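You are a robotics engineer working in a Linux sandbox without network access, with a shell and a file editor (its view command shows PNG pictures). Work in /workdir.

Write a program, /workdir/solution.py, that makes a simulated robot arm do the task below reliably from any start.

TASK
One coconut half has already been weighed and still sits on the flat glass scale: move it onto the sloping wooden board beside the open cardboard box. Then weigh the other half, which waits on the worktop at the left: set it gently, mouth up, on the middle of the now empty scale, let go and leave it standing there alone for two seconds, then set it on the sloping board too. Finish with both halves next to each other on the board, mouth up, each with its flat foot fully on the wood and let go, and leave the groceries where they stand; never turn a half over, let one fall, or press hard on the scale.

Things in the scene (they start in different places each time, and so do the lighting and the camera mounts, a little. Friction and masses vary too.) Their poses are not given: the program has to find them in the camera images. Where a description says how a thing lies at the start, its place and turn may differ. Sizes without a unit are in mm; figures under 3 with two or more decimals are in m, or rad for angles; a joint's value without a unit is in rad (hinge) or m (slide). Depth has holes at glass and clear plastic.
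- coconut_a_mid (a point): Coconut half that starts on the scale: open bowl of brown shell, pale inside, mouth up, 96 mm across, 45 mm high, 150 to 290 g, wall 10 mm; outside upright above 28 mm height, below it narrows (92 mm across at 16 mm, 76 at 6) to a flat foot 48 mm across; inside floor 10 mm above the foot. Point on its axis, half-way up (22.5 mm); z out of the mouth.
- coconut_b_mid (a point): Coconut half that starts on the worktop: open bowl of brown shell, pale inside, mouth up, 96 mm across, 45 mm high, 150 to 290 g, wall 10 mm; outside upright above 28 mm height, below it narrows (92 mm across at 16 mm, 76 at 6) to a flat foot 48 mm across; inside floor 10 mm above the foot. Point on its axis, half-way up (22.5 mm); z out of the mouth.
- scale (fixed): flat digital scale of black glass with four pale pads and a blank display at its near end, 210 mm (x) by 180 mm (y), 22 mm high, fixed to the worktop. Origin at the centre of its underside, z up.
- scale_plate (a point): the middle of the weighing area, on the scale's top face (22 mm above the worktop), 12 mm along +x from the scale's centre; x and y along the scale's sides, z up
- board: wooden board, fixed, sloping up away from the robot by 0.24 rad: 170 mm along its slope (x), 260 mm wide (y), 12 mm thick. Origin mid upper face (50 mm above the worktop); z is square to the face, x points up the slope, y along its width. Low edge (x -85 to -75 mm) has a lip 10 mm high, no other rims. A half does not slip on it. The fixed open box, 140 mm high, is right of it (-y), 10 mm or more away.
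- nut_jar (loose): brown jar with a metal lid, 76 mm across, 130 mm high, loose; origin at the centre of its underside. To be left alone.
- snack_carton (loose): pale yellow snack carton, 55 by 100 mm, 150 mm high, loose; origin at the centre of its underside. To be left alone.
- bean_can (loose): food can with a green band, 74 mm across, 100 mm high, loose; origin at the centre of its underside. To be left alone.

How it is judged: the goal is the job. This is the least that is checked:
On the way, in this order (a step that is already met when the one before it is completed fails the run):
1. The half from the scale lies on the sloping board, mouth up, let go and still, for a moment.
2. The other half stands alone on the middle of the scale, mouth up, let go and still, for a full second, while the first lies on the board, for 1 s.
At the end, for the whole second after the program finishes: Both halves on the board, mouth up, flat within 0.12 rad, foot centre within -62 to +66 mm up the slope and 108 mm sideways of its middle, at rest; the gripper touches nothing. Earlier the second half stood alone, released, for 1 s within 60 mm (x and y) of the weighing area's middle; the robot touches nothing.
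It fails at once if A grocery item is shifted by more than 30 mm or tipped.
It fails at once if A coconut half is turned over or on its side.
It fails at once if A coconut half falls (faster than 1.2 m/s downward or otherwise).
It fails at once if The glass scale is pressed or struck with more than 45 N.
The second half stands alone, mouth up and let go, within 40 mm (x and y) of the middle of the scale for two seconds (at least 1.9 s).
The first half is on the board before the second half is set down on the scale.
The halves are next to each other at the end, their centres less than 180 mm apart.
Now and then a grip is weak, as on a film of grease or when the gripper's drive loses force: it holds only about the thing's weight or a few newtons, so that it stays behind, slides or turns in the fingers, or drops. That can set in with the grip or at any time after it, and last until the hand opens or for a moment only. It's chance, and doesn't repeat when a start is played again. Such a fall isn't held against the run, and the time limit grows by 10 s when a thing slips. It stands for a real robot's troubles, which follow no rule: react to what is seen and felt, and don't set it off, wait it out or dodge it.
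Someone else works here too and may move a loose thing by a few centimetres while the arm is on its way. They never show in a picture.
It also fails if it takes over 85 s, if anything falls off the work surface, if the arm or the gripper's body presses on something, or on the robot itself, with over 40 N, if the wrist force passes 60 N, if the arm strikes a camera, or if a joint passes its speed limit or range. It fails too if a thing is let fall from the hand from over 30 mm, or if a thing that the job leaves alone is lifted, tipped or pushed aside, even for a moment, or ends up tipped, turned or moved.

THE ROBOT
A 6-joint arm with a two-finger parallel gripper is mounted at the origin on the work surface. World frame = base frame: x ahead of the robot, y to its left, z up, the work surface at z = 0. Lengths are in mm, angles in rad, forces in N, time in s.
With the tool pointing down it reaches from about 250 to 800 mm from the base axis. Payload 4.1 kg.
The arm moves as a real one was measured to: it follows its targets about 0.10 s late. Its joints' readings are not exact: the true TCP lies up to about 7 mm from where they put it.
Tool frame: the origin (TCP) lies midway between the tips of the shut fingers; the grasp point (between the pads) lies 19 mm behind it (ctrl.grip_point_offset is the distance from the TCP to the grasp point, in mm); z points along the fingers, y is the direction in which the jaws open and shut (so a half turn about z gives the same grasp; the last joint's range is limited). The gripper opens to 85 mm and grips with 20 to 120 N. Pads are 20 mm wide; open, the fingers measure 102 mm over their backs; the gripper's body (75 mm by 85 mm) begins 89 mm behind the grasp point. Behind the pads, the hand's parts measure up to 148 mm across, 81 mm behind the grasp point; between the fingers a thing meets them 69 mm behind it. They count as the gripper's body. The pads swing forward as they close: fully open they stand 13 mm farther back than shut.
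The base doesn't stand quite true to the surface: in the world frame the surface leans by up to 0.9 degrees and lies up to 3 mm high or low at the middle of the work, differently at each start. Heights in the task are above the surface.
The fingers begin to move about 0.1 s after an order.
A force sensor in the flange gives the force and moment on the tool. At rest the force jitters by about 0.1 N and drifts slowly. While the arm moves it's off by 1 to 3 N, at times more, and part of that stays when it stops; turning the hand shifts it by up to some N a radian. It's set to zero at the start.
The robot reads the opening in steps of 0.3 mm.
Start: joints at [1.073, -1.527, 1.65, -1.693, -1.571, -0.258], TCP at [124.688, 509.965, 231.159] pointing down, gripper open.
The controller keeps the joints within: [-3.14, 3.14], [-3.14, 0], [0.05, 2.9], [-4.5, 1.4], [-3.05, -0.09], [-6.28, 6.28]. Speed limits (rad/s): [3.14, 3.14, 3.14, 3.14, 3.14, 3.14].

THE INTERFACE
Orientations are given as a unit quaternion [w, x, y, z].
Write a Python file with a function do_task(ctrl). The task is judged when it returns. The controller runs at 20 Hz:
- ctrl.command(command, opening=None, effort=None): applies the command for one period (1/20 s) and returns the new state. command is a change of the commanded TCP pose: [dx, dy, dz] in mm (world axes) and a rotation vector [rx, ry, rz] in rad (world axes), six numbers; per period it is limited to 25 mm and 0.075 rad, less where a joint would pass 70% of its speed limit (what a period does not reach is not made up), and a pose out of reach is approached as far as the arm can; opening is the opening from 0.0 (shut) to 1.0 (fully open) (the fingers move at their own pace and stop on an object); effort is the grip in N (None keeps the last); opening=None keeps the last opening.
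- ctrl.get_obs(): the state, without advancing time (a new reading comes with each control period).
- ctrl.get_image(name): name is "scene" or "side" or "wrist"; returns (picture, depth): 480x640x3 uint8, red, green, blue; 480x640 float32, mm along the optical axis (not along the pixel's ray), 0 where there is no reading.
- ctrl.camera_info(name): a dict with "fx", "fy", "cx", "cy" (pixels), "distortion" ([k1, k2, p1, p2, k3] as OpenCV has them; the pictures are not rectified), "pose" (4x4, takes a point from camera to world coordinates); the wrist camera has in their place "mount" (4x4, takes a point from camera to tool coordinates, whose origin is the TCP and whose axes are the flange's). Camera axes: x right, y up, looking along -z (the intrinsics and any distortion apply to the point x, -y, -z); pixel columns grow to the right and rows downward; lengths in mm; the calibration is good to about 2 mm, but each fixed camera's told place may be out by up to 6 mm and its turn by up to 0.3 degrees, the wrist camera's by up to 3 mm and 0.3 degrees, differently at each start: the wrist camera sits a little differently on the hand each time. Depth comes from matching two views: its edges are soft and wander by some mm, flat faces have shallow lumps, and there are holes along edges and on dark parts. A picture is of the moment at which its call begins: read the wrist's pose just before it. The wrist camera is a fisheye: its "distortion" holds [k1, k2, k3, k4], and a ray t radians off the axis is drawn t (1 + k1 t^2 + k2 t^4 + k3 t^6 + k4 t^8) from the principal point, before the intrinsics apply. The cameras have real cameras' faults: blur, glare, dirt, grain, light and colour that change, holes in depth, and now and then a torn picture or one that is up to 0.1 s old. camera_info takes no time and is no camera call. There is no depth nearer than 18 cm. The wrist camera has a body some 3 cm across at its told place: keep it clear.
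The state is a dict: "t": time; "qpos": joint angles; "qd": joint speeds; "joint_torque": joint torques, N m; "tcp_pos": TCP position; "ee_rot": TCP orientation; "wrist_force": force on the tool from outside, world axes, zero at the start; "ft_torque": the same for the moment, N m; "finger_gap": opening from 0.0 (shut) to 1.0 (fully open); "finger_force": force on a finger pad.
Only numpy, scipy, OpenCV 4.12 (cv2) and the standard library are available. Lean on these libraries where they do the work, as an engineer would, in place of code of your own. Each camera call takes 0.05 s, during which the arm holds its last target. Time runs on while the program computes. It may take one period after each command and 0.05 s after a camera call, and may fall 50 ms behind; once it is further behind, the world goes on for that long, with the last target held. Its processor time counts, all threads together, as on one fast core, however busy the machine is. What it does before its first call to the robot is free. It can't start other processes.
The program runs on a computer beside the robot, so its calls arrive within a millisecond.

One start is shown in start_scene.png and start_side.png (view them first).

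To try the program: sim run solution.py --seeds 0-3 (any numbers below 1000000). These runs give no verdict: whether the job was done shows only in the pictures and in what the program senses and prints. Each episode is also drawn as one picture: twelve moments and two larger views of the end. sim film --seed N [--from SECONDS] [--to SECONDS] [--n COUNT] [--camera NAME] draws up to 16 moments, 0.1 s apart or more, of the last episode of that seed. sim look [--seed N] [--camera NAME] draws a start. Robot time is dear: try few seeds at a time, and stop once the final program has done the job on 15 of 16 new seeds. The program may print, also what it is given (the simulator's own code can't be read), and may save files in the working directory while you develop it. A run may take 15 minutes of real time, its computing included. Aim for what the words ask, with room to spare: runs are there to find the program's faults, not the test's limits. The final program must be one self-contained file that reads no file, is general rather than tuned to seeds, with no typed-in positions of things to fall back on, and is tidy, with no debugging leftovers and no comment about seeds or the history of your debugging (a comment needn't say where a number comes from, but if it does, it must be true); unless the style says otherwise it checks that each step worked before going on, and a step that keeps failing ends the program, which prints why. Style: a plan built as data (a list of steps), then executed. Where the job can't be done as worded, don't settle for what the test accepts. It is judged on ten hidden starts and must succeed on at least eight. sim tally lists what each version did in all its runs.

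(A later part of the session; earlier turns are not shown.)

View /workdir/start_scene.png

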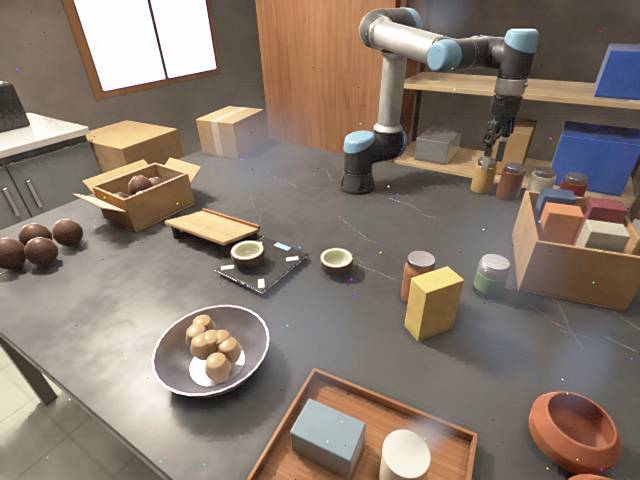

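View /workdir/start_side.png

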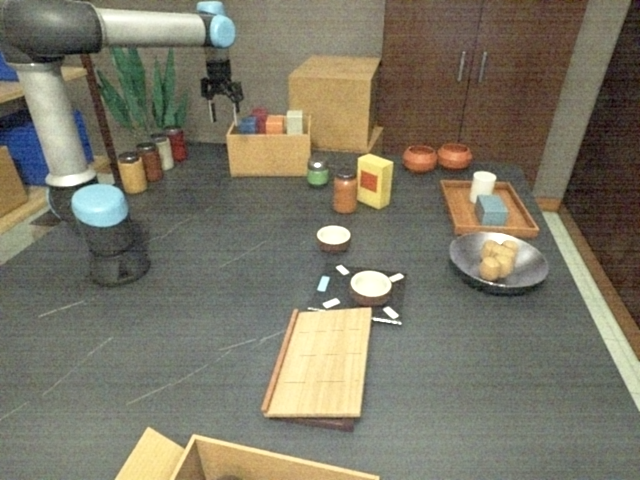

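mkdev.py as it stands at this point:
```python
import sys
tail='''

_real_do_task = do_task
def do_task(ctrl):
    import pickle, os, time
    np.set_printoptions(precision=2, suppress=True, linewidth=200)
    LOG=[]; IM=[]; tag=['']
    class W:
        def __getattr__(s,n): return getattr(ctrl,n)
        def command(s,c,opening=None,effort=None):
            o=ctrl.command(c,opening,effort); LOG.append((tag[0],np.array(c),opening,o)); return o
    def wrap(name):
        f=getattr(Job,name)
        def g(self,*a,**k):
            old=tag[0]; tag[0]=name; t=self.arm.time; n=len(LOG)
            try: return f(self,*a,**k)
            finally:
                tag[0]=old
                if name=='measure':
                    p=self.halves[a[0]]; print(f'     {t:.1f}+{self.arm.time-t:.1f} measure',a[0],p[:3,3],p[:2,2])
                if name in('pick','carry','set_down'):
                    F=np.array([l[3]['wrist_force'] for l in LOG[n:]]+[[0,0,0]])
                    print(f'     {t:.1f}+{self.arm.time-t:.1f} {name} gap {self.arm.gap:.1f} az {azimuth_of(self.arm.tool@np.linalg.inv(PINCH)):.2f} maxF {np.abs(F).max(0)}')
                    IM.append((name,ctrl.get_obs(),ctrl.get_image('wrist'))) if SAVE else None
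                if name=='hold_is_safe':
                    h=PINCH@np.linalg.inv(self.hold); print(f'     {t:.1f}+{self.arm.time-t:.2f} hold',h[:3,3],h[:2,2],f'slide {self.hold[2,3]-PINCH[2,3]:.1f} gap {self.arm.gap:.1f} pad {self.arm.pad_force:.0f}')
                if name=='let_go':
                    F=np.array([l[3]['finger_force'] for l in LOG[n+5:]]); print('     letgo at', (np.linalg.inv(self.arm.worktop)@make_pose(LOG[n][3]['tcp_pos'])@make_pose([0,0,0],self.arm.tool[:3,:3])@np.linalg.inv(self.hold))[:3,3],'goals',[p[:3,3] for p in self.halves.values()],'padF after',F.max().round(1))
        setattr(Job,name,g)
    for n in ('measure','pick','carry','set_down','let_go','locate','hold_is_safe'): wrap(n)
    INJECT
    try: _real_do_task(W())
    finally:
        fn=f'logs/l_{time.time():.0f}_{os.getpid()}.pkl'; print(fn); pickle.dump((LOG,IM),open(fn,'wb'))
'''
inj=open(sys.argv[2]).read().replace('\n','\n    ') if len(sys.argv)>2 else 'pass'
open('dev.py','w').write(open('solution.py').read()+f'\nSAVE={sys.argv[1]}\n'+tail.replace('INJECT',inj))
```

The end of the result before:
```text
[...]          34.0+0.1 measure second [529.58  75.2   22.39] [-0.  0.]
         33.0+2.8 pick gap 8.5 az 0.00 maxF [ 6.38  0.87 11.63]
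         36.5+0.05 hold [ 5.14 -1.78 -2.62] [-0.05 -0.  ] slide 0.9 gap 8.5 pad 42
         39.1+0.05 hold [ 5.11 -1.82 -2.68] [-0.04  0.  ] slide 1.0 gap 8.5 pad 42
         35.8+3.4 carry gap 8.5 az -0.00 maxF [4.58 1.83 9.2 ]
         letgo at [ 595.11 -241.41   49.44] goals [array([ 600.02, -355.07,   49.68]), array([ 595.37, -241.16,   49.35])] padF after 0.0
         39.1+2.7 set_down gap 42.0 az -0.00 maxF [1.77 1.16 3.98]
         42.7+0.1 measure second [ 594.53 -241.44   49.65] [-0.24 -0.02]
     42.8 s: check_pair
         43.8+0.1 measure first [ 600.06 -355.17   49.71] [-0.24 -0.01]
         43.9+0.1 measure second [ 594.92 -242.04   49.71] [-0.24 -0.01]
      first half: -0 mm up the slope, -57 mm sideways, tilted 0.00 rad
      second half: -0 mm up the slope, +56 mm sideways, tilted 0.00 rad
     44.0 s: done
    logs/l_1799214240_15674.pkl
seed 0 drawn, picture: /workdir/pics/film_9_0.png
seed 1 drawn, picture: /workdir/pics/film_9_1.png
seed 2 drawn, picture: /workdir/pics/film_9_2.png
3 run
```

```bash
cd /workdir; python3 - <<'E'
m=open('mkdev.py').read()
m=m.replace("    INJECT\n","""    global fit_held_half
    _f=fit_held_half
    def fit_held_half(p,g):
        r=_f(p,g); HELD.append((ctrl.get_obs()['t'],p.astype(np.float32),g,r))
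        if r is None: print('     held fit FAILED')
        return r
    INJECT
""").replace("LOG=[]; IM=[];","LOG=[]; IM=[]; HELD=[];").replace("pickle.dump((LOG,IM),open(fn,'wb'))","pickle.dump((LOG,IM),open(fn,'wb')); pickle.dump(HELD,open(fn.replace('l_','h_'),'wb'))")
open('mkdev.py','w').write(m)
E
python3 mkdev.py 0; sim run dev.py --seeds 3-6 | grep -v -e measure -e set_down -e " pick "
```

View /workdir/pics/film_9_0.png

```text
seed 3: ran (43.77 s, 0.47 s of it while the program computed)
  peaks (forces smoothed over 0.04 s; joint_speed as a share of its limit): {'wrist_N': 9.92, 'joint_speed': 0.37}; upsets: ['coconut_b was moved 25 mm at 7.7 s']
  printed:
      0.1 s: survey
      0.5 s: inspect_board
      5.4 s: transfer first board
         11.0+0.05 hold [ 5.64 -1.07 -4.53] [-0.07  0.01] slide 1.9 gap 6.1 pad 50
         14.2+0.05 hold [ 5.79 -1.39 -4.5 ] [-0.07  0.02] slide 1.7 gap 6.1 pad 50
         10.3+4.0 carry gap 6.1 az -0.01 maxF [4.39 2.74 7.64]
         letgo at [ 590.03 -342.42   49.59] goals [array([ 590.32, -342.39,   49.86]), array([638.52, 222.13,   0.54])] padF after 0.0
     18.1 s: transfer second scale
         24.2+0.05 hold [ 4.28  0.12 -2.16] [-0.04  0.  ] slide 0.6 gap 7.9 pad 42
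         26.1+0.05 hold [ 4.21  0.15 -2.14] [-0.04  0.01] slide 0.6 gap 7.9 pad 42
         23.5+2.6 carry gap 7.9 az 0.00 maxF [1.7  1.97 4.62]
         letgo at [545.86  38.86  24.51] goals [array([ 589.2 , -342.55,   50.02]), array([545.96,  38.96,  22.  ])] padF after 0.0
     29.7 s: weigh second 2.0
     31.0 s: transfer second board
         35.2+0.05 hold [ 4.21 -0.68 -1.95] [-0.04  0.01] slide 0.3 gap 6.7 pad 43
         37.4+0.05 hold [ 3.99 -0.59 -2.07] [-0.04  0.01] slide 0.7 gap 6.7 pad 43
         34.5+3.0 carry gap 6.7 az -0.01 maxF [3.76 1.57 7.17]
         letgo at [ 573.45 -229.63   49.62] goals [array([ 589.2 , -342.55,   50.02]), array([ 573.68, -229.61,   49.86])] padF after 0.0
     41.3 s: check_pair
      first half: -1 mm up the slope, -57 mm sideways, tilted 0.00 rad
      second half: -0 mm up the slope, +57 mm sideways, tilted 0.00 rad
     42.5 s: done
    logs/l_1799214321_23410.pkl
seed 4: ran (42.12 s, 0.42 s of it while the program computed)
  peaks (forces smoothed over 0.04 s; joint_speed as a share of its limit): {'wrist_N': 9.4, 'joint_speed': 0.41}
  printed:
      0.1 s: survey
      0.5 s: inspect_board
      5.2 s: transfer first board
         10.3+0.05 hold [ 4.34 -0.2  -2.51] [-0.04 -0.  ] slide 0.9 gap 8.7 pad 42
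         12.8+0.05 hold [ 4.3  -0.29 -2.55] [-0.04  0.  ] slide 0.9 gap 8.7 pad 42
         9.6+3.2 carry gap 8.7 az 0.00 maxF [2.96 1.34 7.98]
         letgo at [ 548.67 -310.67   48.83] goals [array([ 548.17, -310.97,   50.01]), array([564.8 , 239.6 ,   1.52])] padF after 0.0
     16.7 s: transfer second scale
         22.7+0.05 hold [ 4.51 -0.5  -2.27] [-0.05  0.  ] slide 0.4 gap 8.7 pad 42
         24.9+0.05 hold [ 4.74 -0.6  -2.18] [-0.05  0.  ] slide 0.1 gap 8.7 pad 42
         22.0+2.9 carry gap 8.7 az 0.00 maxF [2.29 1.13 7.77]
         letgo at [613.99  -8.66  21.37] goals [array([ 547.18, -310.61,   50.  ]), array([613.66,  -8.85,  22.  ])] padF after 0.0
     28.7 s: weigh second 2.0
     30.0 s: transfer second board
         34.1+0.05 hold [ 4.3  -0.35 -2.38] [-0.04  0.  ] slide 0.7 gap 8.7 pad 42
         35.9+0.05 hold [ 4.24 -0.1  -2.38] [-0.04 -0.  ] slide 0.8 gap 8.7 pad 42
         33.4+2.5 carry gap 8.7 az 0.00 maxF [3.11 1.36 6.93]
         letgo at [ 552.21 -196.43   49.24] goals [array([ 547.18, -310.61,   50.  ]), array([ 551.84, -196.7 ,   50.01])] padF after 0.0
     39.7 s: check_pair
      first half: -1 mm up the slope, -57 mm sideways, tilted 0.00 rad
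      second half: -2 mm up the slope, +57 mm sideways, tilted 0.00 rad
     40.8 s: done
    logs/l_1799214323_23403.pkl
seed 5: ran (46.53 s, 0.47 s of it while the program computed)
  peaks (forces smoothed over 0.04 s; joint_speed as a share of its limit): {'wrist_N': 12.0, 'joint_speed': 0.42}
  printed:
      0.1 s: survey
      0.5 s: inspect_board
      5.6 s: transfer first board
         11.0+0.05 hold [ 5.32  1.85 -2.57] [-0.05  0.02] slide 0.7 gap 7.3 pad 43
         14.0+0.05 hold [ 5.2   2.2  -2.67] [-0.04  0.01] slide 0.9 gap 7.3 pad 43
         10.3+3.8 carry gap 7.3 az -0.00 maxF [ 5.26  2.1  10.15]
         letgo at [ 512.   -431.11   49.32] goals [array([ 511.95, -430.69,   49.56]), array([446.96, 379.7 ,  -0.03])] padF after 0.0
     17.9 s: transfer second scale
         25.4+0.05 hold [ 5.23  1.84 -2.19] [-0.04  0.01] slide 0.5 gap 8.7 pad 43
         29.0+0.05 hold [ 5.22  2.15 -2.2 ] [-0.05 -0.  ] slide 0.5 gap 8.7 pad 43
         24.7+4.3 carry gap 8.7 az 0.00 maxF [1.43 2.17 7.23]
         letgo at [518.02 -72.25  21.8 ] goals [array([ 511.31, -431.02,   49.79]), array([517.85, -71.91,  22.  ])] padF after 0.0
     32.8 s: weigh second 2.0
     34.1 s: transfer second board
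         38.2+0.05 hold [ 5.45  2.2  -2.26] [-0.05  0.01] slide 0.5 gap 8.2 pad 42
         40.3+0.05 hold [ 4.92  2.77 -2.28] [-0.04 -0.  ] slide 0.8 gap 8.2 pad 42
         37.5+2.9 carry gap 8.2 az -0.00 maxF [4.48 2.5  8.52]
         letgo at [ 500.12 -318.1    49.76] goals [array([ 511.31, -431.02,   49.79]), array([ 500.08, -317.57,   49.56])] padF after 0.0
     44.1 s: check_pair
      first half: -0 mm up the slope, -57 mm sideways, tilted 0.00 rad
      second half: -3 mm up the slope, +56 mm sideways, tilted 0.00 rad
     45.2 s: done
    logs/l_1799214320_23407.pkl
seed 6: ran (59.57 s, 0.52 s of it while the program computed)
  peaks (forces smoothed over 0.04 s; joint_speed as a share of its limit): {'wrist_N': 10.15, 'joint_speed': 0.46}
  printed:
      0.1 s: survey
      0.5 s: inspect_board
      5.0 s: transfer first board
         held fit FAILED
         held fit FAILED
         held fit FAILED
         10.3+0.30 hold [0. 0. 0.] [0. 0.] slide 0.0 gap 9.0 pad 8
         letgo at [635.   -28.79  15.76] goals [array([634.62, -28.81,  22.  ]), array([647.49, 137.23,  -0.18])] padF after 0.0
         9.6+4.4 carry gap 42.0 az 0.00 maxF [4.03 1.04 5.35]
      first half to the board: the half slipped in the fingers or met something, and was put down
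         18.4+0.05 hold [ 5.55  0.34 -2.22] [-0.05 -0.  ] slide 0.5 gap 6.7 pad 44
         21.4+0.05 hold [ 5.43  0.01 -2.13] [-0.05  0.  ] slide 0.4 gap 6.7 pad 44
         17.8+3.7 carry gap 6.7 az -0.00 maxF [4.75 1.9  5.66]
         letgo at [ 415.86 -306.75   48.71] goals [array([ 415.32, -306.75,   49.33]), array([647.49, 137.23,  -0.18])] padF after 0.0
     25.3 s: transfer second scale
         31.1+0.05 hold [ 5.32  0.53 -2.2 ] [-0.04 -0.  ] slide 0.6 gap 7.9 pad 42
         32.8+0.05 hold [ 5.23  0.38 -2.16] [-0.04  0.  ] slide 0.6 gap 7.9 pad 42
         30.4+2.3 carry gap 7.9 az -0.00 maxF [2.78 2.13 4.79]
         letgo at [634.48 -42.84  20.96] goals [array([ 415.15, -307.48,   49.68]), array([633.96, -42.96,  22.  ])] padF after 0.0
     36.6 s: weigh second 2.0
     37.9 s: transfer second board
         held fit FAILED
         held fit FAILED
         held fit FAILED
         42.0+0.30 hold [0. 0. 0.] [0. 0.] slide 0.0 gap 8.7 pad 13
         letgo at [633.92 -43.1   15.54] goals [array([ 415.15, -307.48,   49.68]), array([633.79, -43.11,  22.  ])] padF after 0.0
         41.3+4.9 carry gap 42.0 az 0.00 maxF [4.98 1.49 5.9 ]
      second half to the board: the half slipped in the fingers or met something, and was put down
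         50.8+0.05 hold [ 5.18 -0.4  -2.14] [-0.04  0.01] slide 0.6 gap 6.7 pad 43
         53.2+0.05 hold [ 4.93 -0.33 -2.09] [-0.03  0.01] slide 0.7 gap 6.7 pad 43
         50.1+3.1 carry gap 6.7 az -0.00 maxF [4.34 2.5  5.63]
         letgo at [ 405.39 -193.97   48.8 ] goals [array([ 415.15, -307.48,   49.68]), array([ 404.75, -193.96,   49.33])] padF after 0.0
     57.1 s: check_pair
      first half: -0 mm up the slope, -58 mm sideways, tilted 0.00 rad
      second half: -1 mm up the slope, +55 mm sideways, tilted 0.00 rad
     58.3 s: done
    logs/l_1799214350_23406.pkl
seed 3 drawn, picture: /workdir/pics/film_13_3.png
seed 4 drawn, picture: /workdir/pics/film_13_4.png
seed 5 drawn, picture: /workdir/pics/film_13_5.png
seed 6 drawn, picture: /workdir/pics/film_13_6.png
4 run
```

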